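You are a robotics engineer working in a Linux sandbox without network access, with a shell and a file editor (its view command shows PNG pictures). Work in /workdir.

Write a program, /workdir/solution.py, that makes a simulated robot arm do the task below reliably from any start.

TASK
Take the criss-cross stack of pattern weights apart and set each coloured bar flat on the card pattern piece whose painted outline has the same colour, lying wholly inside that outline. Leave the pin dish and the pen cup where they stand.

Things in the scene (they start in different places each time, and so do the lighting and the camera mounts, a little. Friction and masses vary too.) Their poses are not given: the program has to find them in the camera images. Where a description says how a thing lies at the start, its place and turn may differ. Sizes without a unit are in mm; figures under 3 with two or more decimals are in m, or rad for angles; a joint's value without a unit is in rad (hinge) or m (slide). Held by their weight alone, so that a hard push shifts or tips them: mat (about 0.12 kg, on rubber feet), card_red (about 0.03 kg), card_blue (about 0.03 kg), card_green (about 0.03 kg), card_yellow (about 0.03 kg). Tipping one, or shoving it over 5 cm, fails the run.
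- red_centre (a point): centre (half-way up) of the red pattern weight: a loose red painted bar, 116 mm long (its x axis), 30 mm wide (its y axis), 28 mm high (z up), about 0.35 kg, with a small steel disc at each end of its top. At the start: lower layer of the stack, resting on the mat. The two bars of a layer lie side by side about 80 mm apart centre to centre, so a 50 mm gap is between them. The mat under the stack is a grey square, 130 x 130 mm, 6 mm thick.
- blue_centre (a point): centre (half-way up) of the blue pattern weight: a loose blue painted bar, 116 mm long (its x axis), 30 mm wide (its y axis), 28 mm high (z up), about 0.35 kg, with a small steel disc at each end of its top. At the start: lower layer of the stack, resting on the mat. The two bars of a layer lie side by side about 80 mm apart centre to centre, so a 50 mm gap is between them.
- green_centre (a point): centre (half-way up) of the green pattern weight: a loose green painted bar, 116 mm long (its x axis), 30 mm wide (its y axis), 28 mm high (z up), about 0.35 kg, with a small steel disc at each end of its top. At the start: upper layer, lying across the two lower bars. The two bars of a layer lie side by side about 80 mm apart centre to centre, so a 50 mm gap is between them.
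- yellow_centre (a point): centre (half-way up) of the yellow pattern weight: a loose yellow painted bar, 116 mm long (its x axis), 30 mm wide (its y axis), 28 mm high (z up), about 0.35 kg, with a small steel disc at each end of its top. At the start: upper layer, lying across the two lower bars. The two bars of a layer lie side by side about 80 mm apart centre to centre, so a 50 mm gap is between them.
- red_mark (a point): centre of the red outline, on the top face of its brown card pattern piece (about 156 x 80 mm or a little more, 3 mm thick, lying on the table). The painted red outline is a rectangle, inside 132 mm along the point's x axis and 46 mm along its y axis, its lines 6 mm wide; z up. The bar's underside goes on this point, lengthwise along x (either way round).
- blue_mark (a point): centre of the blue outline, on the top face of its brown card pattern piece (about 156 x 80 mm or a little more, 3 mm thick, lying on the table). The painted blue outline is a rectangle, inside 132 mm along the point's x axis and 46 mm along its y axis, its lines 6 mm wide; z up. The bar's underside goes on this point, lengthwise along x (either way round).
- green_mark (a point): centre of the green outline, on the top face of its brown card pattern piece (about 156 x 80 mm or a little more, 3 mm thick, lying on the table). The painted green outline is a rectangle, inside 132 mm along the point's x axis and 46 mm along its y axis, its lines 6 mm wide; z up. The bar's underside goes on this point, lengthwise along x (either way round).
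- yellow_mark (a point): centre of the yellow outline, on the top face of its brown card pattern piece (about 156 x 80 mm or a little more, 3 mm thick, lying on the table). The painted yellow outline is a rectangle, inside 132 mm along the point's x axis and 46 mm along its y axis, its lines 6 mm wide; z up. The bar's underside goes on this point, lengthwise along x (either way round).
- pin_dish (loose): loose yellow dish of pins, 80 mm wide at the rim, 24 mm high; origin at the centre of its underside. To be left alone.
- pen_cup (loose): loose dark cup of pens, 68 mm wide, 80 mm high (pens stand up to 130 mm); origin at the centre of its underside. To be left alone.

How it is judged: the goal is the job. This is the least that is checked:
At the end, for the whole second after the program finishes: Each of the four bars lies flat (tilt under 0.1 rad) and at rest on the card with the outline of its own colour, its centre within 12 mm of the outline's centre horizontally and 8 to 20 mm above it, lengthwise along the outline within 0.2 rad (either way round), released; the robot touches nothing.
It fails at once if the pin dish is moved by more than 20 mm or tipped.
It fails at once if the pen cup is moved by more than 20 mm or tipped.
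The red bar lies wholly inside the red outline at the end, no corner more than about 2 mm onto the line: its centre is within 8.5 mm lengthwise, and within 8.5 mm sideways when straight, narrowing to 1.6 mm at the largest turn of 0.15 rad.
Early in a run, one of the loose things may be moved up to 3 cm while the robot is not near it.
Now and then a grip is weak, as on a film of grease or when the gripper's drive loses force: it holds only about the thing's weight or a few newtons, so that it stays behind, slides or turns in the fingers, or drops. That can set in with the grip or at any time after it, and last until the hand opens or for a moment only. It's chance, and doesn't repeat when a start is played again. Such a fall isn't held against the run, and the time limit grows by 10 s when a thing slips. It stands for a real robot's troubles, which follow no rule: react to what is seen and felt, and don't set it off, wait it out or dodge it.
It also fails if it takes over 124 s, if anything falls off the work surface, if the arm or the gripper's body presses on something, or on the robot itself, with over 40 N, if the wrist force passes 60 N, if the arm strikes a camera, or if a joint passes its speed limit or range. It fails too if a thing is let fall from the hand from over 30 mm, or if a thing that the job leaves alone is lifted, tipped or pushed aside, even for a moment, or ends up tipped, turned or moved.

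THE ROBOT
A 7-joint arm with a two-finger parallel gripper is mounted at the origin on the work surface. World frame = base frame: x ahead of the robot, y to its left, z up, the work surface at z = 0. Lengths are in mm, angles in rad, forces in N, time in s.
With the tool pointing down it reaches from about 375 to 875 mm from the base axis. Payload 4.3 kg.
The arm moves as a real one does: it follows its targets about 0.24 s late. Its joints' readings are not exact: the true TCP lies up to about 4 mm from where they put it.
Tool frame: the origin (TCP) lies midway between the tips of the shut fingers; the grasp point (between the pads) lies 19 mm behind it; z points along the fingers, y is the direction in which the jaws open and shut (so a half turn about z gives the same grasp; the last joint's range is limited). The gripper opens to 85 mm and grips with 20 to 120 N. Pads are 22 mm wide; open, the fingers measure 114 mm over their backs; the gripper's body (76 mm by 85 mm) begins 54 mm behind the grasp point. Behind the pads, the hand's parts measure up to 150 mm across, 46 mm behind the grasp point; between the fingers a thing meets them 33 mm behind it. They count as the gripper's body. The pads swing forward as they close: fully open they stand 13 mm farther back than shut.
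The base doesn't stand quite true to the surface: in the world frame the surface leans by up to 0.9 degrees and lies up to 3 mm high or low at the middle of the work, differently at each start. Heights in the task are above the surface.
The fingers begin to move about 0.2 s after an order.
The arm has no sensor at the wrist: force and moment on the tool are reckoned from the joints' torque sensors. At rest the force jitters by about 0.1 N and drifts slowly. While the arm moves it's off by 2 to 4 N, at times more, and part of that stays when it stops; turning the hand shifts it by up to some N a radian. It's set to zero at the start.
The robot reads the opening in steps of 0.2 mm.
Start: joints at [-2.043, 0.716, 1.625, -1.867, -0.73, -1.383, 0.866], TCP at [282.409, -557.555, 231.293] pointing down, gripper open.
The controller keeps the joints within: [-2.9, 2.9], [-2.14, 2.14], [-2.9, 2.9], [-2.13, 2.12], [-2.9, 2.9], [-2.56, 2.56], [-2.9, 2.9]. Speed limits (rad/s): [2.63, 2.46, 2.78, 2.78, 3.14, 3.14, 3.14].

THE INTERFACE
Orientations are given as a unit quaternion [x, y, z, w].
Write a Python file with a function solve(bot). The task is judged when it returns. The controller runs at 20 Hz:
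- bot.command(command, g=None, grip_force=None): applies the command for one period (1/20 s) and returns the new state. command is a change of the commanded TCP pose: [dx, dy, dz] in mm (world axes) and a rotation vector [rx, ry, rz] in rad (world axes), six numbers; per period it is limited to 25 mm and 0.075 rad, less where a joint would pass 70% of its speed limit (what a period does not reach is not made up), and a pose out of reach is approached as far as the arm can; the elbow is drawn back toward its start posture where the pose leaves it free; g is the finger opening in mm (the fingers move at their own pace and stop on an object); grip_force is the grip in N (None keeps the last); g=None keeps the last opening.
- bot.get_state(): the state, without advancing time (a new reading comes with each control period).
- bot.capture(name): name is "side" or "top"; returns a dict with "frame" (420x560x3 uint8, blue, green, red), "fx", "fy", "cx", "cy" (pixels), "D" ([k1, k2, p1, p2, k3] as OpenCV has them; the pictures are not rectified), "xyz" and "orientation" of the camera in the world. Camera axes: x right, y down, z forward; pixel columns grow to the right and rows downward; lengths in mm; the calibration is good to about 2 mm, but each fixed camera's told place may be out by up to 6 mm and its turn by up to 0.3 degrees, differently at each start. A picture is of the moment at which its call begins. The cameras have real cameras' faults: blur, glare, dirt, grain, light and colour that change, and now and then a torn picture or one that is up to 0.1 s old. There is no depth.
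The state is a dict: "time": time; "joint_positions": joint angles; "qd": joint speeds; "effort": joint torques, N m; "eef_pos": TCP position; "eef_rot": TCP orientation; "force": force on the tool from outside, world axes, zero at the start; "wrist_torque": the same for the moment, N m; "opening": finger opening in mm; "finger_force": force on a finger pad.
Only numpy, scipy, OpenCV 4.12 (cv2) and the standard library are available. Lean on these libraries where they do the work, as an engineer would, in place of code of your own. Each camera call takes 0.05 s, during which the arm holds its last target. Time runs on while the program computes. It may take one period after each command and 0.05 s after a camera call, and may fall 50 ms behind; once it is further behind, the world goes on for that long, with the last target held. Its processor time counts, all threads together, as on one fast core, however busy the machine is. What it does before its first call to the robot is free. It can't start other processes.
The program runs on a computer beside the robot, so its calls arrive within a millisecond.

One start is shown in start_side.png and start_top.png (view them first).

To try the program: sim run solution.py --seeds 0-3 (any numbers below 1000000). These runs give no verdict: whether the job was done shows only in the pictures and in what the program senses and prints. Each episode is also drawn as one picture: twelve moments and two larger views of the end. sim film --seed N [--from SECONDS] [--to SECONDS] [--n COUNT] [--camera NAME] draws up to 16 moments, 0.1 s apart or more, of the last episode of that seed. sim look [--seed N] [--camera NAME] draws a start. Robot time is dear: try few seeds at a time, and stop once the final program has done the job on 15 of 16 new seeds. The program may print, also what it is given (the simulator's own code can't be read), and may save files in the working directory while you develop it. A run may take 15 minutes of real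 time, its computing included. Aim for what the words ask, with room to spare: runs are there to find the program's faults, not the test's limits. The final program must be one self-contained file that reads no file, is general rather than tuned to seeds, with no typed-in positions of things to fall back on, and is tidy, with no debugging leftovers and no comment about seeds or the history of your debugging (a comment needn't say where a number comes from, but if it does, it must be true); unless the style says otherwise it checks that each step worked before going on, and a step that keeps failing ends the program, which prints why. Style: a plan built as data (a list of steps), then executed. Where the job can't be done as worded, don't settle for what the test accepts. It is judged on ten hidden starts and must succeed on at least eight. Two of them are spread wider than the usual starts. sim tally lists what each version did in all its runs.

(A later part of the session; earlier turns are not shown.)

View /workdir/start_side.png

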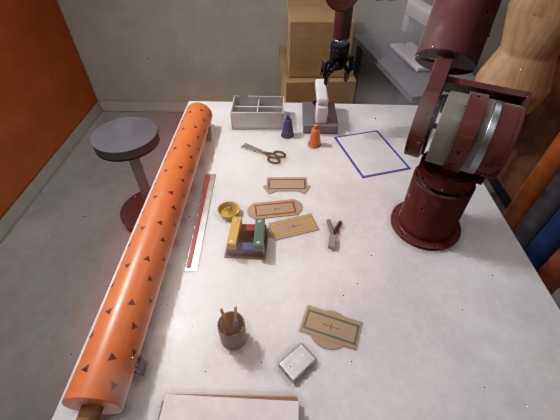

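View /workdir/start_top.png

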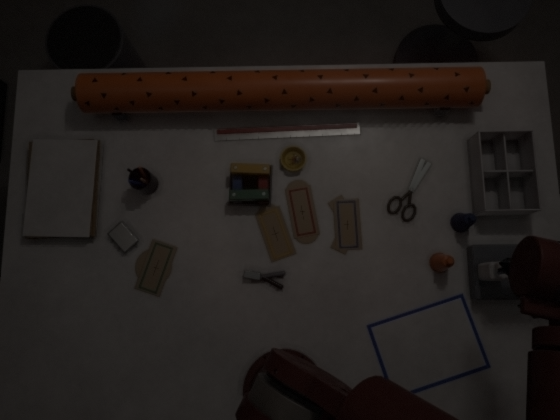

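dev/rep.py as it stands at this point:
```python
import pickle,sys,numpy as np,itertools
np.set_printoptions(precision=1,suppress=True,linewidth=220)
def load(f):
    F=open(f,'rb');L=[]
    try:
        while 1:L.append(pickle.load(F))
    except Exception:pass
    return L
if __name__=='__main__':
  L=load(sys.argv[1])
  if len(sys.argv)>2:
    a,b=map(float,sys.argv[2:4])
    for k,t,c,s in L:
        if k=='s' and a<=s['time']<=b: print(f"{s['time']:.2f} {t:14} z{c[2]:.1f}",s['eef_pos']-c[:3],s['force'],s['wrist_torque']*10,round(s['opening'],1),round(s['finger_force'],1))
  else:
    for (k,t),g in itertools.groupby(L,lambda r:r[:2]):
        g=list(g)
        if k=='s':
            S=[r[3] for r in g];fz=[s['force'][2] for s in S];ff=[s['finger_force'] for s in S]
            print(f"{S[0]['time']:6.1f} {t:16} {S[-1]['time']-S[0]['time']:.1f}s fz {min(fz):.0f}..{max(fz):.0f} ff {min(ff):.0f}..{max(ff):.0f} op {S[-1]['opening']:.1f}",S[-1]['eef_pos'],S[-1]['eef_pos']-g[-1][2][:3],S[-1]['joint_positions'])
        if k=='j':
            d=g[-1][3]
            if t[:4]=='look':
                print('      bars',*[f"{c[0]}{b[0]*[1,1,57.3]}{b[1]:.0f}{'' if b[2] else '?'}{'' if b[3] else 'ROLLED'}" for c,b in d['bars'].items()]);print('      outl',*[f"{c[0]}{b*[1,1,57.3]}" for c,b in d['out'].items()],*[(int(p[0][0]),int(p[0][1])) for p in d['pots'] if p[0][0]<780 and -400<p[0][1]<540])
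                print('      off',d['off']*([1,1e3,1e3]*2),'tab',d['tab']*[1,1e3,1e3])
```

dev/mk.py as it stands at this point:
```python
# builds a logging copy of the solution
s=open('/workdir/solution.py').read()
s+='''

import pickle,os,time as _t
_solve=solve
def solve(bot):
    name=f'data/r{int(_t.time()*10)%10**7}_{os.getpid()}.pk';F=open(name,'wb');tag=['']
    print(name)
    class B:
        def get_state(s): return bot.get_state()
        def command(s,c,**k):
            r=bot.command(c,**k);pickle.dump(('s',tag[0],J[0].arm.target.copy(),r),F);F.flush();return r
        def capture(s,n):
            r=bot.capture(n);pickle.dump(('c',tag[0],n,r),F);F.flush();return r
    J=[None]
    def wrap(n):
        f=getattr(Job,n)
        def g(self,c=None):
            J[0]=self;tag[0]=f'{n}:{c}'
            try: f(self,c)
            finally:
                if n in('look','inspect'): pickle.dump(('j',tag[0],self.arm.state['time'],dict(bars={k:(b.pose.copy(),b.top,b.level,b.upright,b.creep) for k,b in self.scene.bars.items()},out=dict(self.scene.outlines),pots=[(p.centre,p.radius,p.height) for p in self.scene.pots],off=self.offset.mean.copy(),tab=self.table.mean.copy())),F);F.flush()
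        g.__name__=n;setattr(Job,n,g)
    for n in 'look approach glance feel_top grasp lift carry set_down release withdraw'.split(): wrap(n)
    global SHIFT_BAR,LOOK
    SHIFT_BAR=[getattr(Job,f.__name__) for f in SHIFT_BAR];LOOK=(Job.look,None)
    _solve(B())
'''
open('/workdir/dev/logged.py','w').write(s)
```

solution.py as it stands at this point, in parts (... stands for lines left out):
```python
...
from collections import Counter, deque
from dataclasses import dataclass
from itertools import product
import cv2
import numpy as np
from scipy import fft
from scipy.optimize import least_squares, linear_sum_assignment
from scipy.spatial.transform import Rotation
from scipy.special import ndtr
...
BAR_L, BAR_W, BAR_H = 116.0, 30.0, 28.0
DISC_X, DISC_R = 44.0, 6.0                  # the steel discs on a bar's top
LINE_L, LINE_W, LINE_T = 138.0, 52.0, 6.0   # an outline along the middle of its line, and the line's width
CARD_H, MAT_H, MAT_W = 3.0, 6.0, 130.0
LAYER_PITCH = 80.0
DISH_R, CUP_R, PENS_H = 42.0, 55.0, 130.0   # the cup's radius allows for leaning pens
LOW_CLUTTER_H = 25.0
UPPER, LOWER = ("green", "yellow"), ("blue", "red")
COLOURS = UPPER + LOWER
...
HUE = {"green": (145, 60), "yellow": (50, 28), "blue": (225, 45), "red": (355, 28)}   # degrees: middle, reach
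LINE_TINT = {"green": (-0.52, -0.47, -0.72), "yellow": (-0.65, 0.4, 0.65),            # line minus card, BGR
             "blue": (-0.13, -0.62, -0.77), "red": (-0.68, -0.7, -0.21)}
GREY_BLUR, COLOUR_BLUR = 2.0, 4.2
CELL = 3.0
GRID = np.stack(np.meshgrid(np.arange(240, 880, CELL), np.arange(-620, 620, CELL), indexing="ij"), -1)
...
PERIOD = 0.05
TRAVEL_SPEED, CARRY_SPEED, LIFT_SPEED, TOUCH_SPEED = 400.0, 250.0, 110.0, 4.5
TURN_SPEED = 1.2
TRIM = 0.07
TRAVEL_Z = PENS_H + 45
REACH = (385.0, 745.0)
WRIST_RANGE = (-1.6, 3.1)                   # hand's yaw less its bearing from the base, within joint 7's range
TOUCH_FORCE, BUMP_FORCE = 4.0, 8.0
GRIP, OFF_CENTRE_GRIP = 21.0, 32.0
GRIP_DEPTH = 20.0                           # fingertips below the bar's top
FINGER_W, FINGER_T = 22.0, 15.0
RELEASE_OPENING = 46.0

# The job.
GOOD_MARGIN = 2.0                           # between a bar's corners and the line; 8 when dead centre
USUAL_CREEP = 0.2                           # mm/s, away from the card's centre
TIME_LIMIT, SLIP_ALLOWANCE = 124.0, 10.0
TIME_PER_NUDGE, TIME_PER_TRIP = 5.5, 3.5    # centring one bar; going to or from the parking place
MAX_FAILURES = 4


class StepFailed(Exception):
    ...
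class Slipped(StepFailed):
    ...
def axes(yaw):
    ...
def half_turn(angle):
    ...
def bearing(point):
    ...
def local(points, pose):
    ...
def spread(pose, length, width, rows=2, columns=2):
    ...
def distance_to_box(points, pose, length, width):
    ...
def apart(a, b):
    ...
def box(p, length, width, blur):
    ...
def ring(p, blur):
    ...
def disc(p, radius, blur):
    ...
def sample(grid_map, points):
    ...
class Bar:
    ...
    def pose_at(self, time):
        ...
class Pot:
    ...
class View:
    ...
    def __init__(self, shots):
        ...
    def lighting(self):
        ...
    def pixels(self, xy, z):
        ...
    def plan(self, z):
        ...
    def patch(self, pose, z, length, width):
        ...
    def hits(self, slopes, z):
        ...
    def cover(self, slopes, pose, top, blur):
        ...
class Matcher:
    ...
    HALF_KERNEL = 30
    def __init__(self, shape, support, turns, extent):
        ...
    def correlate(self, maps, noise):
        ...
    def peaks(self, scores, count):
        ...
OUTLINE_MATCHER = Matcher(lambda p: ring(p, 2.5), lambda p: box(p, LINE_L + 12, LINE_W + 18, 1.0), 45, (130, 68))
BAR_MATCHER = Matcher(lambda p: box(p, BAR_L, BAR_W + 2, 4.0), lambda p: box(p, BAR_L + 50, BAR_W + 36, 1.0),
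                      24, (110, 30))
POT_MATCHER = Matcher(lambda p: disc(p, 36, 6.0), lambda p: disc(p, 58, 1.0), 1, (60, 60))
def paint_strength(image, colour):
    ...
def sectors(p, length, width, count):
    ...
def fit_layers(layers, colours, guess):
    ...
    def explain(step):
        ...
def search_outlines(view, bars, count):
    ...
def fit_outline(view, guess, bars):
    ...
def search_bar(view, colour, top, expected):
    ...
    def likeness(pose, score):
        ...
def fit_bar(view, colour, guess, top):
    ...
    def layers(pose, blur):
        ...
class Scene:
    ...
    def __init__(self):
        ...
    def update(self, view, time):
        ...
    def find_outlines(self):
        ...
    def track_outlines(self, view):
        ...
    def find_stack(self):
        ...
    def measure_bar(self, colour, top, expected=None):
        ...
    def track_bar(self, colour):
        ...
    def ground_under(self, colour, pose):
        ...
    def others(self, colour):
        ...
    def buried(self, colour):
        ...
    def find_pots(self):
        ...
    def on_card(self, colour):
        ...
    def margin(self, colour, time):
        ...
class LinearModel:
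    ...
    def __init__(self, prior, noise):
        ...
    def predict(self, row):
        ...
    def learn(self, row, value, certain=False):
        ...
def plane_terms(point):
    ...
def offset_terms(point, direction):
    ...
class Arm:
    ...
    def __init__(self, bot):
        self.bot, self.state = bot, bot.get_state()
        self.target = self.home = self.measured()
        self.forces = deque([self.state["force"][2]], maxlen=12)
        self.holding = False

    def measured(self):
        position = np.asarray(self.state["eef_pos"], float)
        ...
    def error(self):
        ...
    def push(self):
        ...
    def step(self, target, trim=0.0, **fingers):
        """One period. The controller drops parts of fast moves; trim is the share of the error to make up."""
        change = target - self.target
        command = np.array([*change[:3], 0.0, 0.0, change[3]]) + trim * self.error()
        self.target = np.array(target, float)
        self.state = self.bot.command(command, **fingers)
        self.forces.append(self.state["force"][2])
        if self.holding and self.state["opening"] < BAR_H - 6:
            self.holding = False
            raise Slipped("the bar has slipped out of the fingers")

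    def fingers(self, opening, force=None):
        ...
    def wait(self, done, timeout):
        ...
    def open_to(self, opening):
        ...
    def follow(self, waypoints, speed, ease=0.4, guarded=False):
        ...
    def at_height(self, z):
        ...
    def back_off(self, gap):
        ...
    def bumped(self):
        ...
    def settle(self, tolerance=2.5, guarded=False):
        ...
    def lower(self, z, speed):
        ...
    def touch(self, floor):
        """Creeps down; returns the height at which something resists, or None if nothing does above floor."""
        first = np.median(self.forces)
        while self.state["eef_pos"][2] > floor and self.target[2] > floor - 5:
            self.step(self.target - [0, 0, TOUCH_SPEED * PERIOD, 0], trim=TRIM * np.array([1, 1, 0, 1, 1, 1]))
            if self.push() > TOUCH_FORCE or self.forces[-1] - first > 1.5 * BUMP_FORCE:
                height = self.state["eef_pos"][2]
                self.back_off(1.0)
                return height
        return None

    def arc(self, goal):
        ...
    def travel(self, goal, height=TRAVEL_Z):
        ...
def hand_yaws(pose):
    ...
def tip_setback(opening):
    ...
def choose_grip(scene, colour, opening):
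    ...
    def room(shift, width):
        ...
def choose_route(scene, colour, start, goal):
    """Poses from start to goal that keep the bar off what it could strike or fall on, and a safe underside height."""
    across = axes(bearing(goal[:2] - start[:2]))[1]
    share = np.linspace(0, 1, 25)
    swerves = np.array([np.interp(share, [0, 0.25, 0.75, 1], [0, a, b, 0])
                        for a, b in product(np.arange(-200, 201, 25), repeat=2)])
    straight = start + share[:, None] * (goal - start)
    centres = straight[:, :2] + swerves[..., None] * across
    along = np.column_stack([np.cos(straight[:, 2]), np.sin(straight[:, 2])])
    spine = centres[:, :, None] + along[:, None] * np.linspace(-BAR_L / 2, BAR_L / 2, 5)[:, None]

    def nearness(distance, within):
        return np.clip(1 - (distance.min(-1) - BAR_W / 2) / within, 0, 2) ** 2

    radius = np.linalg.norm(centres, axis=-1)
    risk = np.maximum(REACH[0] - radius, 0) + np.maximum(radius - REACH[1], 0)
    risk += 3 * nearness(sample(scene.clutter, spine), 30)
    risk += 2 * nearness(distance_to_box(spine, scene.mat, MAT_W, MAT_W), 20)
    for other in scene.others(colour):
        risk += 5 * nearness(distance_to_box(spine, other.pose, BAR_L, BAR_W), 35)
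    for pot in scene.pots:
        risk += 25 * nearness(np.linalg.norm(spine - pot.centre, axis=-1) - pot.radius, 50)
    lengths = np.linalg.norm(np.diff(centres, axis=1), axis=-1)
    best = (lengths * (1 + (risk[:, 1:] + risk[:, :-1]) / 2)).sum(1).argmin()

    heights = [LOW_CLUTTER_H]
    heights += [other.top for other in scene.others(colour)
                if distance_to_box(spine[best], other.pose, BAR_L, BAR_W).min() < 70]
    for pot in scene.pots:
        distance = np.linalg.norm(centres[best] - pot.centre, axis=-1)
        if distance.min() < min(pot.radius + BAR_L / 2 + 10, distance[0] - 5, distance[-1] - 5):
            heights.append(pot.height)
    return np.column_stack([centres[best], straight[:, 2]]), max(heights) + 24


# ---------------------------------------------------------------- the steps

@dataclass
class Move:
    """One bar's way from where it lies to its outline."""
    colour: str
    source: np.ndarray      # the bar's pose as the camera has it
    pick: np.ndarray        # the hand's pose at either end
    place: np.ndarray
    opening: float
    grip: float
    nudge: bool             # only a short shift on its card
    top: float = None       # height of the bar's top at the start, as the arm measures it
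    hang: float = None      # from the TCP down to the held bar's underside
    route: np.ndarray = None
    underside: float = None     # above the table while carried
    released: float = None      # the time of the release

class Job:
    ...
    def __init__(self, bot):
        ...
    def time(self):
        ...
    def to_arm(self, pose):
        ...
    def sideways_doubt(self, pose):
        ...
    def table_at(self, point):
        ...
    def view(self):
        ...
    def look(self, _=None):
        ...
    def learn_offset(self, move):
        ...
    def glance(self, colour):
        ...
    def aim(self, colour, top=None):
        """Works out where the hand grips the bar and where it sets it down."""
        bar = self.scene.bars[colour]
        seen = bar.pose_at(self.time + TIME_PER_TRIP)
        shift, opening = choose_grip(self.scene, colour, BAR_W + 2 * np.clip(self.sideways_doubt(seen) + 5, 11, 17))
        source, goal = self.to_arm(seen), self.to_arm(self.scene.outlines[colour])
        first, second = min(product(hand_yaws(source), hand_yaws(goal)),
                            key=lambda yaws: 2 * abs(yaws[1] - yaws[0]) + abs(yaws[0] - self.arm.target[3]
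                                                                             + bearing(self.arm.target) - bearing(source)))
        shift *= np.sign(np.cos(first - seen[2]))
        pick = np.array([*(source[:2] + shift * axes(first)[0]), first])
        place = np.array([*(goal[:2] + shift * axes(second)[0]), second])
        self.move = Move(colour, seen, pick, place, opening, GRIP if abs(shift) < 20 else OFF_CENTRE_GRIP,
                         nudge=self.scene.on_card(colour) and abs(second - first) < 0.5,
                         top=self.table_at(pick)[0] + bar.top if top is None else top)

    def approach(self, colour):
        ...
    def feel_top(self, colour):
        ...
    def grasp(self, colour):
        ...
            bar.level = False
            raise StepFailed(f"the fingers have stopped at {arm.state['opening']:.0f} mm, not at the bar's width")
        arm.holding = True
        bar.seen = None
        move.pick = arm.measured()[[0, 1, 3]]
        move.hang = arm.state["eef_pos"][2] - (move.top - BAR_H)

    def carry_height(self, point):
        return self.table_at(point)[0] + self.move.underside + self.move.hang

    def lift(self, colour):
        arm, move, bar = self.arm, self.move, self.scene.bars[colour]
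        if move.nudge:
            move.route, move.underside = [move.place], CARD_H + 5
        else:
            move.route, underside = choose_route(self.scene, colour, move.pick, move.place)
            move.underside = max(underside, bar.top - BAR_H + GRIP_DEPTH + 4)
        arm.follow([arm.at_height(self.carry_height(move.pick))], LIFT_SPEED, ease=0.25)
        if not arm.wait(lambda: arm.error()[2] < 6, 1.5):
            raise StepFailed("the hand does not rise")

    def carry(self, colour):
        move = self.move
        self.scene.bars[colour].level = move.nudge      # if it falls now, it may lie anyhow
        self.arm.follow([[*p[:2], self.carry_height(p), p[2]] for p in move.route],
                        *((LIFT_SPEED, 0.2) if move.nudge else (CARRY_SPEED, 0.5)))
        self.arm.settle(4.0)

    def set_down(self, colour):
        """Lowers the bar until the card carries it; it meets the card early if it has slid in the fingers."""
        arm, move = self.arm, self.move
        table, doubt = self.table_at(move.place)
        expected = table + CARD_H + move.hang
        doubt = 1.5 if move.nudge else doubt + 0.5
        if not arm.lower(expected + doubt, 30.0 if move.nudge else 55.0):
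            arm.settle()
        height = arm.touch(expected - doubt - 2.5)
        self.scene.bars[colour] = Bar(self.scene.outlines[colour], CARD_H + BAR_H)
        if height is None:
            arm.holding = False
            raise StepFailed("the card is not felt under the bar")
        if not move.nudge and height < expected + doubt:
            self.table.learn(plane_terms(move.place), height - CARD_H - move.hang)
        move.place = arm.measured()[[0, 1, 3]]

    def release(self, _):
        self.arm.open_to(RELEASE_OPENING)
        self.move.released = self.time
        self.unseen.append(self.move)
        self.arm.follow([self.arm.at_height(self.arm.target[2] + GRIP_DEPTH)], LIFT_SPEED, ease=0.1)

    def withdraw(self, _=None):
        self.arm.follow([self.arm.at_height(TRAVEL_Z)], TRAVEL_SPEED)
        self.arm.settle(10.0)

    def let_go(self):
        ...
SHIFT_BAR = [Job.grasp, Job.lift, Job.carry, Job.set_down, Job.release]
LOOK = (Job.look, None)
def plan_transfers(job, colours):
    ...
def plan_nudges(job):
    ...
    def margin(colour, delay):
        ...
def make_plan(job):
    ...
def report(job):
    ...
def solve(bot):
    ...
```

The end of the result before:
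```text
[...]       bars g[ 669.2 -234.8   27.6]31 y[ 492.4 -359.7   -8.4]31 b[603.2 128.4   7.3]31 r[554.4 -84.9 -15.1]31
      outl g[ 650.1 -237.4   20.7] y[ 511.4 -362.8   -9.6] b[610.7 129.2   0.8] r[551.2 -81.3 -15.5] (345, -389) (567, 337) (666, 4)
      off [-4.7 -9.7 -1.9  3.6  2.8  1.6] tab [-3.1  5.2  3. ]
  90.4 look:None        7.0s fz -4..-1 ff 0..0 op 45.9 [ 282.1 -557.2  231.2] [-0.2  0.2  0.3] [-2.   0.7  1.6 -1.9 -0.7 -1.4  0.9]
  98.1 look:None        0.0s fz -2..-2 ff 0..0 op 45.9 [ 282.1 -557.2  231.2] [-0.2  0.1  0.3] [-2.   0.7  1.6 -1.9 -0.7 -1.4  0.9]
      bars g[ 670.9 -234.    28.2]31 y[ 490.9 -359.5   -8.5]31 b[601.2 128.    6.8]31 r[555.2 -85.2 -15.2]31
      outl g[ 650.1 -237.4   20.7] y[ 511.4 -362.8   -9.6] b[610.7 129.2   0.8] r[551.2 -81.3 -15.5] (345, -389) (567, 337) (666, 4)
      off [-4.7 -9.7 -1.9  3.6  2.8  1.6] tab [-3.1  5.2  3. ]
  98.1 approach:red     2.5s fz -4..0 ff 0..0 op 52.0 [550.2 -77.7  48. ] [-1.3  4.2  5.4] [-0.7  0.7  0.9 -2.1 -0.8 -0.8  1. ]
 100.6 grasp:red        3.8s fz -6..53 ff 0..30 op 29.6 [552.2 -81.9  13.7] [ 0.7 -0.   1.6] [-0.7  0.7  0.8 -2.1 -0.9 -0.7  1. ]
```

```bash
cd /workdir; f=$(ls data/r*.pk); python3 dev/rep.py $f 72.1 73.1;echo; python3 dev/rep.py $f 75.9 78.9 | awk 'NR<32||NR%4==0'; echo; python3 dev/rep.py $f 103.2 104.5; echo;  python3 dev/rep.py $f 61.7 63.1
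```

```text
72.13 grasp:red      z11.0 [ 0.1 -0.3  0.9] [-2.8 -2.4 -0.1] [-1.5  1.8 -1.2] 32.7 0.0
72.18 grasp:red      z11.0 [ 0.  -0.3  0.8] [-3.7 -4.2 26. ] [-5.4  3.9 -1. ] 29.6 25.5
72.23 grasp:red      z11.0 [ 0.1 -0.3  0.8] [-7.5 -5.6 23.8] [-8.3 10.7 -1.1] 29.6 25.3
72.28 lift:red       z11.5 [ 0.1 -0.3  0.3] [-7.4 -5.3 23.9] [-7.7 10.6 -1. ] 29.6 25.3
72.33 lift:red       z13.3 [ 0.1 -0.3 -1.5] [-7.4 -5.2 23.9] [-7.5 10.5 -1.1] 29.6 25.3
72.38 lift:red       z17.0 [ 0.1 -0.3 -5.2] [-7.3 -5.3 23.9] [-7.6 10.6 -1.1] 29.6 25.3
72.43 lift:red       z22.0 [  0.1  -0.3 -10.2] [-7.4 -5.2 23.9] [-7.5 10.5 -1. ] 29.6 25.3
72.48 lift:red       z27.5 [  0.2  -0.2 -15.5] [-3.  -1.9 -3.3] [-1.5  2.2 -0.9] 29.6 22.0
72.53 lift:red       z33.0 [  0.1   0.2 -20. ] [-3.1 -0.3 -5.1] [ 0.   2.5 -0.6] 29.6 21.9
72.58 lift:red       z38.5 [ -0.8  -0.  -23.3] [-2.3 -0.7 -5.4] [-0.2  2.3 -0.5] 29.6 21.9
72.63 lift:red       z44.0 [ -2.   -0.5 -25.2] [-2.2 -1.2 -6.4] [-0.7  2.7 -0.6] 29.6 21.9
72.68 lift:red       z49.5 [ -2.6  -0.2 -25.7] [-1.5 -0.3 -5.5] [-0.1  2.  -0.2] 29.6 21.9
72.73 lift:red       z54.6 [ -2.5   0.5 -24.9] [-4.3  0.4 -4.7] [ 0.3  3.7 -0.3] 29.6 21.9
72.78 lift:red       z58.3 [ -1.6   1.3 -22.3] [-1.7  0.5 -6.2] [ 0.7  2.5 -0.1] 29.6 21.9
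72.83 lift:red       z60.3 [ -0.5   1.6 -18. ] [-1.  -1.5 -4.4] [-0.7  1.5 -0.8] 29.6 21.9
72.88 lift:red       z60.8 [  0.6   1.4 -12.8] [-2.9 -0.7 -4.2] [-0.3  2.8 -0.6] 29.6 21.9
72.93 lift:red       z60.8 [ 1.4  1.1 -8. ] [-2.6 -0.8 -6.2] [-0.   3.4 -0.6] 29.6 21.9
72.98 lift:red       z60.8 [ 2.   0.8 -4.4] [-1.1  0.4 -5.2] [0.5 2.1 0. ] 29.6 21.9
73.03 carry:red      z60.8 [ 2.1  0.7 -2.1] [-0.3 -1.7 -5.6] [-0.7  1.6 -0.7] 29.6 21.9
73.08 carry:red      z60.8 [ 2.   1.1 -1. ] [-0.  -1.3 -5.9] [-0.5  1.7 -0.7] 29.6 21.9

75.93 set_down:red   z31.4 [ 0.3 -0.7 14.2] [-1.8  0.4 -3.9] [ 0.6  1.6 -0.2] 29.6 21.9
75.98 set_down:red   z28.7 [-0.1 -0.6 13.5] [-2.7 -1.1 -3.3] [-0.6  1.9 -0.9] 29.6 21.9
76.03 set_down:red   z25.9 [-0.5 -0.5 12.8] [-1.8 -0.4 -3.8] [-0.1  1.5 -0.5] 29.6 21.9
76.08 set_down:red   z23.2 [-0.7 -0.4 12.4] [-1.9 -0.7 -3.5] [-0.3  1.6 -0.7] 29.6 21.9
76.13 set_down:red   z20.4 [-0.9 -0.4 12.2] [-1.1 -0.1 -5.4] [ 0.5  1.6 -0.3] 29.6 21.9
76.18 set_down:red   z17.7 [-0.9 -0.4 12.2] [ 0.   0.1 -5.2] [0.6 1.  0.1] 29.6 21.9
76.23 set_down:red   z15.1 [-0.7 -0.4 12.3] [-0.2 -0.1 -3.4] [ 0.1  0.5 -0.1] 29.6 21.9
76.28 set_down:red   z13.1 [-0.5 -0.5 11.7] [-0.2 -0.2 -3.1] [ 0.   0.3 -0.1] 29.6 21.9
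76.33 set_down:red   z12.1 [-0.4 -0.5 10.2] [-0.1 -1.1 -5.1] [-0.2  1.  -0.4] 29.6 21.9
76.38 set_down:red   z11.8 [-0.3 -0.5  8. ] [-0.4 -0.8 -5.6] [ 0.1  1.3 -0.4] 29.6 21.9
76.43 set_down:red   z11.8 [-0.4 -0.5  5.7] [-1.4  0.6 -2.9] [ 0.3  0.8 -0.1] 29.6 21.9
76.48 set_down:red   z11.8 [-0.6 -0.5  3.8] [-1.2 -0.5 -4.1] [-0.1  1.2 -0.4] 29.6 21.9
76.53 set_down:red   z11.8 [-0.8 -0.4  2.4] [-2.   0.1 -3.7] [ 0.2  1.6 -0.3] 29.6 21.9
76.58 set_down:red   z11.8 [-0.9 -0.3  1.5] [-2.1  0.4 -3.7] [ 0.4  1.7 -0.2] 29.6 21.9
76.63 set_down:red   z11.6 [-0.7 -0.2  1.3] [-2.1  0.1 -4.2] [ 0.3  1.9 -0.4] 29.6 21.9
76.68 set_down:red   z11.4 [-0.5 -0.2  1.4] [-2.3 -0.2 -4.2] [ 0.1  2.1 -0.5] 29.6 21.9
76.73 set_down:red   z11.2 [-0.3 -0.2  1.5] [-1.7 -0.  -4.4] [ 0.3  1.7 -0.4] 29.6 21.9
76.78 set_down:red   z10.9 [-0.1 -0.2  1.6] [-1.9 -0.3 -4.6] [ 0.2  1.8 -0.4] 29.6 21.9
76.83 set_down:red   z10.7 [-0.  -0.3  1.7] [-2.2  0.  -4.2] [ 0.3  2.  -0.4] 29.6 21.9
76.88 set_down:red   z10.5 [ 0.1 -0.3  1.8] [-2.6  0.1 -4.5] [ 0.4  2.2 -0.5] 29.6 21.9
76.93 set_down:red   z10.3 [ 0.1 -0.4  1.9] [-2.   0.1 -4.5] [ 0.3  2.  -0.3] 29.6 21.9
76.98 set_down:red   z10.0 [ 0.2 -0.4  2. ] [-1.8 -0.2 -4.2] [ 0.1  1.8 -0.4] 29.6 21.9
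77.03 set_down:red   z9.8 [ 0.2 -0.4  2. ] [-1.5 -0.1 -4. ] [ 0.1  1.4 -0.3] 29.6 21.9
77.08 set_down:red   z9.6 [ 0.2 -0.4  2. ] [-1.3  0.  -3.3] [ 0.1  1.1 -0.2] 29.6 21.9
77.13 set_down:red   z9.4 [ 0.1 -0.3  1.9] [-0.9 -0.9 -4.3] [-0.3  1.2 -0.5] 29.6 21.9
77.18 set_down:red   z9.1 [ 0.1 -0.2  1.7] [-1.   0.4 -4.5] [0.6 1.3 0. ] 29.6 21.9
77.23 set_down:red   z8.9 [-0.  -0.2  1.6] [-1.4 -0.  -4.8] [ 0.3  1.8 -0.2] 29.6 21.9
77.28 set_down:red   z8.7 [-0.1 -0.1  1.5] [-0.6 -0.6 -4.9] [ 0.   1.2 -0.3] 29.6 21.9
77.33 set_down:red   z8.5 [-0.2 -0.1  1.4] [-1.4 -0.4 -4.8] [ 0.1  1.7 -0.5] 29.6 21.9
77.38 set_down:red   z8.2 [-0.2 -0.1  1.4] [-1.5 -0.9 -4.5] [-0.3  1.7 -0.7] 29.6 21.9
77.43 set_down:red   z8.0 [-0.2 -0.1  1.4] [-2.  -1.  -4.8] [-0.3  2.1 -0.8] 29.6 21.9
77.48 set_down:red   z7.8 [-0.2 -0.1  1.4] [-1.8 -0.6 -4.7] [ 0.   2.  -0.6] 29.6 21.9
77.68 set_down:red   z9.6 [-0.  -0.1 -1. ] [-7.7  0.2 24.9] [ 7.1 11.2 -1.2] 29.6 25.7
77.88 set_down:red   z10.1 [ 0.2 -0.2 -1.6] [-10.6  -3.4  40.9] [-1.4 16.9 -1.6] 29.6 27.8
78.08 set_down:red   z11.1 [ 0.4  0.  -2.5] [-3.3 -4.2  9.6] [-5.   4.1 -1.1] 29.6 24.0
78.28 set_down:red   z11.1 [ 0.5  1.1 -2.5] [-2.3 -1.7 -5.3] [-0.7  2.5 -1.1] 29.6 22.0
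78.48 set_down:red   z11.1 [-0.1  0.5 -0.8] [-1.7 -1.9 -5.3] [-0.8  2.1 -1. ] 29.6 22.0
78.68 set_down:red   z11.1 [0.3 0.1 0.3] [-2.5 -1.2 -5.9] [-0.1  2.8 -0.9] 29.6 22.0
78.88 release:red    z11.1 [-0.   0.1  0.3] [-3.5 -1.2 -6.1] [-0.2  3.5 -1.2] 29.6 22.0

103.24 grasp:red      z22.5 [-0.8 -1.5 14.1] [-1.6  0.8 -4.5] [0.9 2.  0.1] 29.6 21.3
103.29 grasp:red      z19.7 [-1.  -1.9 14.6] [-2.4  0.6 -3.7] [ 0.5  2.1 -0.2] 29.6 21.3
103.34 grasp:red      z17.0 [-0.6 -2.  14.6] [-3.  -0.5 -5. ] [ 0.2  2.7 -0.7] 29.6 21.3
103.39 grasp:red      z14.2 [-0.5 -2.1 14.2] [-1.8  0.5 -5. ] [ 0.7  1.9 -0.3] 29.6 21.3
103.44 grasp:red      z11.5 [-0.8 -2.  13.8] [-1.   0.  -5.7] [ 0.6  1.6 -0.1] 29.6 21.3
103.49 grasp:red      z8.7 [-1.2 -1.7 13.4] [-0.6 -1.8 -4.3] [-1.   0.8 -0.7] 29.6 21.3
103.54 grasp:red      z6.1 [-1.3 -1.2 13.2] [-2.  -0.6 -4.9] [-0.1  1.9 -0.6] 29.6 21.3
103.59 grasp:red      z4.0 [-1.  -0.6 12.6] [-1.  -1.1 -4.5] [-0.3  1.1 -0.6] 29.6 21.3
103.64 grasp:red      z2.9 [-0.7 -0.1 11.2] [-2.  -1.1 -2.3] [-0.8  1.  -0.8] 29.6 21.3
103.69 grasp:red      z2.6 [-0.4  0.1  9.1] [-1.4 -1.2 -3.5] [-0.6  1.  -0.8] 29.6 21.3
103.74 grasp:red      z2.6 [-0.4  0.1  6.9] [-2.6  0.1 -4. ] [ 0.6  2.7 -0.5] 29.6 21.5
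103.79 grasp:red      z2.6 [-0.2 -0.   5.5] [-8.5  4.4 51.6] [11.5 13.  -0.9] 29.6 29.4
103.84 grasp:red      z12.1 [ 0.2 -0.1 -4.9] [-11.2   3.2  52.5] [ 9.  18.5 -1. ] 29.6 30.2
103.89 grasp:red      z12.1 [ 0.3 -0.1 -5.2] [-11.3   4.   51.5] [10.1 19.1 -0.9] 29.6 30.3
103.94 grasp:red      z12.1 [ 0.3 -0.2 -5.1] [-5.   2.8 25.4] [ 7.2  8.6 -0.4] 29.6 27.2
103.99 grasp:red      z12.1 [ 0.3 -0.2 -4.8] [ 0.1 -0.7 -3.9] [-0.4  0.1 -0.2] 29.6 23.3
104.04 grasp:red      z12.1 [ 0.2  0.1 -4.3] [-0.6  0.4 -4.4] [0.4 0.9 0.3] 29.6 23.3
104.09 grasp:red      z12.1 [ 0.2  1.  -3.5] [-1.   0.1 -3.5] [ 0.1  0.9 -0.2] 29.6 23.3
104.14 grasp:red      z12.1 [ 0.4  2.  -2.4] [ 0.2  0.3 -5.4] [0.7 0.7 0.1] 29.6 23.3
104.19 grasp:red      z12.1 [ 0.6  2.3 -1.2] [-0.8 -0.8 -5.6] [ 0.   1.6 -0.6] 29.6 23.3
104.24 grasp:red      z12.1 [ 0.8  2.  -0.1] [-0.5 -0.9 -4.5] [-0.2  1.  -0.5] 29.6 23.3
104.29 grasp:red      z12.1 [1.  1.6 0.8] [-1.2 -1.6 -3.9] [-0.8  1.3 -0.9] 29.6 23.3
104.34 grasp:red      z12.1 [1.  1.  1.3] [-2.5 -2.1 -4.7] [-0.9  2.2 -1.2] 29.6 23.3
104.39 grasp:red      z12.1 [0.9 0.4 1.5] [-0.7 -0.1 -4.8] [ 0.2  1.2 -0.1] 29.6 23.3
104.44 grasp:red      z12.1 [ 0.7 -0.   1.6] [ 0.1 -0.1 -5.1] [0.3 0.8 0.1] 29.6 23.3

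61.70 grasp:red      z11.4 [-2.  -1.3 10.7] [-0.8  0.6 -0.3] [0.4 0.6 0.1] 53.5 0.0
61.75 grasp:red      z11.0 [-2.  -1.3  8.4] [-2.1 -0.8 -3.1] [-0.2  2.6 -0.6] 53.5 0.0
61.80 grasp:red      z11.0 [-2.  -1.4  5.9] [-3.3  0.  -2. ] [ 0.2  2.8 -0.4] 53.5 0.0
61.85 grasp:red      z11.0 [-2.1 -1.6  3.9] [-2.   0.6 -1.9] [0.6 2.  0. ] 53.5 0.0
61.90 grasp:red      z11.0 [-2.1 -1.8  2.4] [-1.2  0.4 -2.7] [0.5 1.7 0. ] 53.5 0.0
61.95 grasp:red      z11.0 [-1.9 -1.6  1.5] [-0.  -0.2 -0.9] [-0.1  0.4 -0.1] 53.5 0.0
62.00 grasp:red      z11.0 [-1.5 -1.1  1.1] [-0.7  0.5 -2. ] [0.5 1.3 0.1] 53.5 0.0
62.05 grasp:red      z11.0 [-1.  -0.6  1.1] [-1.8 -1.2 -1.3] [-0.7  1.8 -0.6] 53.5 0.0
62.10 grasp:red      z11.0 [-0.5 -0.2  1.2] [-2.2 -2.5 -1.9] [-1.4  2.3 -1.3] 53.5 0.0
62.15 grasp:red      z11.0 [-0.2  0.   1.2] [-1.8 -2.1 -2.5] [-1.1  2.2 -1. ] 53.5 0.0
62.20 grasp:red      z11.0 [-0.   0.   1.2] [-1.5 -1.6 -1.9] [-0.8  1.8 -0.8] 53.5 0.0
62.25 grasp:red      z11.0 [ 0.1 -0.1  1.2] [-1.7 -1.7 -2. ] [-0.9  1.9 -0.9] 47.7 0.0
62.30 grasp:red      z11.0 [ 0.1 -0.2  1.2] [-2.  -1.5 -2.4] [-0.8  2.3 -0.9] 40.3 0.0
62.35 grasp:red      z11.0 [ 0.1 -0.3  1. ] [-2.  -1.6 -2.1] [-0.9  2.1 -0.9] 32.7 0.0
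62.40 grasp:red      z11.0 [ 0.1 -0.3  1. ] [-4.  -2.6 24.8] [-2.9  5.7 -1.5] 29.6 24.5
62.45 grasp:red      z11.0 [ 0.1 -0.3  0.9] [-4.6 -3.2 25.2] [-4.   6.4 -1.7] 29.6 24.6
62.50 lift:red       z11.5 [ 0.1 -0.3  0.5] [-4.7 -4.  24.8] [-5.9  6.4 -1.8] 29.6 24.5
62.55 lift:red       z13.3 [ 0.1 -0.3 -1.4] [-2.2 -1.7  0.1] [ 0.1  1.8 -0.7] 29.6 21.7
62.60 lift:red       z17.0 [ 0.1 -0.3 -5.1] [-2.3 -1.6 -0.5] [-0.1  2.2 -0.8] 29.6 21.5
62.65 lift:red       z22.0 [  0.1  -0.3 -10.1] [-2.2 -1.7 -0.5] [-0.5  1.9 -0.9] 29.6 21.5
62.70 lift:red       z27.5 [  0.1  -0.2 -15.4] [-2.6 -2.1 -3.4] [-1.6  2.1 -1. ] 29.6 21.1
62.75 lift:red       z33.0 [ -0.3   0.1 -19.9] [-2.7 -1.  -3.9] [-0.1  2.  -1. ] 29.6 20.9
62.80 lift:red       z38.5 [ -1.3  -0.3 -23.1] [-2.1 -0.1 -5.9] [ 0.8  2.5 -0.3] 29.6 20.9
62.85 lift:red       z44.0 [ -2.3  -0.5 -24.8] [-0.6 -0.4 -3.6] [ 0.1  0.8 -0.2] 29.3 20.9
62.90 lift:red       z49.5 [ -2.7  -0.1 -25.2] [ 0.5 -0.4 -3.1] [-0.3  0.2 -0. ] 29.1 20.8
62.95 lift:red       z54.6 [ -2.3   0.7 -24.4] [-3.6  0.4 -3.7] [ 0.6  3.8 -0.3] 27.3 0.0
63.00 lift:red       z58.4 [ -1.2   1.4 -21.8] [-3.5 -0.3 -2.5] [ 0.   3.2 -0.5] 19.3 0.0
63.05 look:None      z58.7 [ -0.    1.7 -15.9] [-3.1 -0.3 -2.2] [ 0.   3.  -0.6] 11.2 0.0
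63.10 look:None      z60.0 [  0.9   1.5 -11.7] [-1.4 -1.2 -0.2] [-0.8  1.2 -0.6] 3.1 0.0
```

```bash
cd /workdir; python3 - <<'E'
import sys,glob,itertools;sys.path[:0]=['dev']
from rep import *
o=[]
for f in sorted(glob.glob('data/old/r*')+glob.glob('data/r*.pk')):
    L=[r for r in load(f) if r[0]=='s']
    for k,g in itertools.groupby(L,lambda r:r[1].split(':')[0] in('lift','carry')):
        S=[r[3] for r in g]
        if k:
            ff=[s['finger_force'] for s in S if s['eef_pos'][2]>S[0]['eef_pos'][2]+1.5 and s['opening']>28.5]
            o.append(f"{np.ptp(ff):.2f}{'L' if S[-1]['opening']<25 else ''}")
print(o)
s=open('solution.py').read()
def R(a,b):
    global s
    assert s.count(a)==1,(s.count(a),a)
    s=s.replace(a,b)
R("self.back_off(1.0)","self.back_off(2.5)")
R("GRIP, OFF_CENTRE_GRIP = 21.0, 32.0","GRIP, OFF_CENTRE_GRIP = 20.0, 30.0")
R('''        self.holding = False

    def measured''','''        self.holding = False
        self.pad_forces = []    # felt since the held bar left its support

    def measured''')
R('''        self.forces.append(self.state["force"][2])
''','''        self.forces.append(self.state["force"][2])
        self.pad_forces.append(self.state["finger_force"])
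''')
i=s.index('    def lift(self');j=s.index('    def release(self')
s=s[:i]+'''    def lift(self, colour):
        arm, move, bar = self.arm, self.move, self.scene.bars[colour]
        start = arm.state["eef_pos"][2]
        if move.nudge:
            height = arm.target[2] + NUDGE_LIFT
            move.route = [[*move.place[:2], height, move.place[2]]]
        else:
            poses, underside = choose_route(self.scene, colour, move.pick, move.place)
            above = max(underside, bar.top - BAR_H + GRIP_DEPTH + 4) + move.hang
            move.route = [[*p[:2], self.table_at(p)[0] + above, p[2]] for p in poses]
            height = move.route[0][2]
        arm.pad_forces.clear()
        arm.follow([arm.at_height(height)], LIFT_SPEED, ease=0.25)
        if not arm.wait(lambda: arm.error()[2] < 6 and arm.state["eef_pos"][2] > start + 1, 1.5):
            raise StepFailed("the hand does not rise")

    def carry(self, colour):
        move = self.move
        self.scene.bars[colour].level = move.nudge      # if it falls now, it may lie anyhow
        self.arm.follow(move.route, *((LIFT_SPEED, 0.2) if move.nudge else (CARRY_SPEED, 0.5)))
        self.arm.settle(4.0)

    def set_down(self, colour):
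        """Lowers the bar until the card carries it, creeping for longer if it may have slid in the fingers."""
        arm, move = self.arm, self.move
        table, doubt = self.table_at(move.place)
        expected = table + CARD_H + move.hang
        steady = move.nudge or np.ptp(arm.pad_forces[round(LIFT_OFF_TIME / PERIOD):]) < 0.4
        if not move.nudge and not arm.lower(expected + doubt + (0.5 if steady else GRIP_DEPTH - 4), 55.0):
            arm.settle()
        height = arm.touch(expected - doubt - 2)
        self.scene.bars[colour] = Bar(self.scene.outlines[colour], CARD_H + BAR_H)
        if height is None:
            arm.holding = False
            raise StepFailed("the card is not felt under the bar")
        if steady and not move.nudge and height < expected + doubt:
            self.table.learn(plane_terms(move.place), height - CARD_H - move.hang)
        move.place = arm.measured()[[0, 1, 3]]

'''+s[j:]
R('''    def carry_height(self, point):
        return self.table_at(point)[0] + self.move.underside + self.move.hang

''','')
R('''    route: np.ndarray = None
    underside: float = None     # above the table while carried
    released: float = None      # the time of the release
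''','''    route: list = None      # the hand's targets while it carries
    released: float = None  # the time of the release
''')
R("self.pad_forces = []    # felt since the held bar left its support","self.pad_forces = []    # felt since the last lift began")
R("RELEASE_OPENING = 46.0\n","RELEASE_OPENING = 46.0\nNUDGE_LIFT = 4.0\nLIFT_OFF_TIME = 0.35                        # s from the order to lift until the bar hangs free\n")
R('''        first, second = min(product(hand_yaws(source), hand_yaws(goal)),
                            key=lambda yaws: 2 * abs(yaws[1] - yaws[0]) + abs(yaws[0] - self.arm.target[3]
                                                                             + bearing(self.arm.target) - bearing(source)))
''','''        first, second = min(product(hand_yaws(source), hand_yaws(goal)),
                            key=lambda yaws: 2 * abs(yaws[1] - yaws[0]) + abs(yaws[0] - self.arm.target[3]))
''')
open('solution.py','w').write(s)
E
python3 dev/mk.py; mv data/r*.pk data/old; sim run dev/logged.py --seeds 4-6
```

```text
['0.06', '5.22', '8.01L', '0.07', '0.05', '0.05', '0.03', '0.05', '0.03', '0.05', '0.03', '0.10', '0.05', '7.72L', '0.05', '0.10L', '0.76L', '0.07', '0.03', '0.03', '0.03', '0.05', '0.05', '0.03', '0.03L', '0.04']
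seed 4: ran (108.97 s, 4.08 s of it while the program computed)
  peaks (forces smoothed over 0.04 s; joint_speed as a share of its limit): {'wrist_N': 51.16, 'joint_speed': 0.64}
  printed:
    data/r2208275_20673.pk
     25.2 s  green bar laid, margin to its line 6.2 mm
     43.5 s  yellow bar laid, margin to its line 5.1 mm
     68.3 s  blue bar laid, margin to its line 0.3 mm
     68.3 s  red bar laid, margin to its line 4.0 mm
     88.5 s  set_down (green) failed: the card is not felt under the bar
     92.3 s  blue bar laid, margin to its line 5.5 mm
     92.3 s  yellow bar laid, margin to its line 6.0 mm
    107.7 s  green bar laid, margin to its line 6.4 mm
    107.7 s  red bar laid, margin to its line 6.2 mm
    Finished after 107.7 s.
    green: 6.4 mm inside its line
    yellow: 4.8 mm inside its line
    blue: 4.8 mm inside its line
    red: 6.2 mm inside its line
seed 5: ran (127.27 s, 5.22 s of it while the program computed)
  peaks (forces smoothed over 0.04 s; joint_speed as a share of its limit): {'wrist_N': 58.72, 'joint_speed': 0.67}
  printed:
    data/r2208277_20675.pk
     23.7 s  green bar laid, margin to its line 6.0 mm
     40.8 s  yellow bar laid, margin to its line 2.7 mm
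     45.9 s  lift (blue) failed: the bar has slipped out of the fingers
     75.2 s  blue bar laid, margin to its line 2.3 mm
     75.2 s  red bar laid, margin to its line 2.9 mm
    104.8 s  yellow bar laid, margin to its line 3.3 mm
    104.8 s  green bar laid, margin to its line 7.0 mm
    104.8 s  blue bar laid, margin to its line -3.0 mm
    104.8 s  red bar laid, margin to its line 4.8 mm
    126.0 s  yellow bar laid, margin to its line 4.9 mm
    126.0 s  blue bar laid, margin to its line -5.1 mm
    126.0 s  red bar laid, margin to its line 4.6 mm
    Finished after 126.0 s.
    green: 4.8 mm inside its line
    yellow: 4.9 mm inside its line
    blue: 5.1 mm OVER its line
    red: 4.6 mm inside its line
seed 6: ran (108.22 s, 4.12 s of it while the program computed)
  peaks (forces smoothed over 0.04 s; joint_speed as a share of its limit): {'wrist_N': 54.26, 'joint_speed': 0.66}
  printed:
    data/r2208276_20676.pk
     24.0 s  green bar laid, margin to its line 6.4 mm
     38.3 s  yellow bar laid, margin to its line 0.9 mm
     63.5 s  blue bar laid, margin to its line 3.9 mm
     63.5 s  red bar laid, margin to its line 1.5 mm
     83.4 s  yellow bar laid, margin to its line 0.1 mm
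     83.4 s  blue bar laid, margin to its line 4.6 mm
     83.4 s  red bar laid, margin to its line 4.7 mm
    106.9 s  green bar laid, margin to its line 5.0 mm
    106.9 s  yellow bar laid, margin to its line 2.5 mm
    106.9 s  blue bar laid, margin to its line 6.0 mm
    Finished after 106.9 s.
    green: 5.0 mm inside its line
    yellow: 2.5 mm inside its line
    blue: 6.0 mm inside its line
    red: 4.7 mm inside its line
seed 4 drawn, picture: /workdir/pics/film_18_4.png
seed 5 drawn, picture: /workdir/pics/film_18_5.png
seed 6 drawn, picture: /workdir/pics/film_18_6.png
3 run
```

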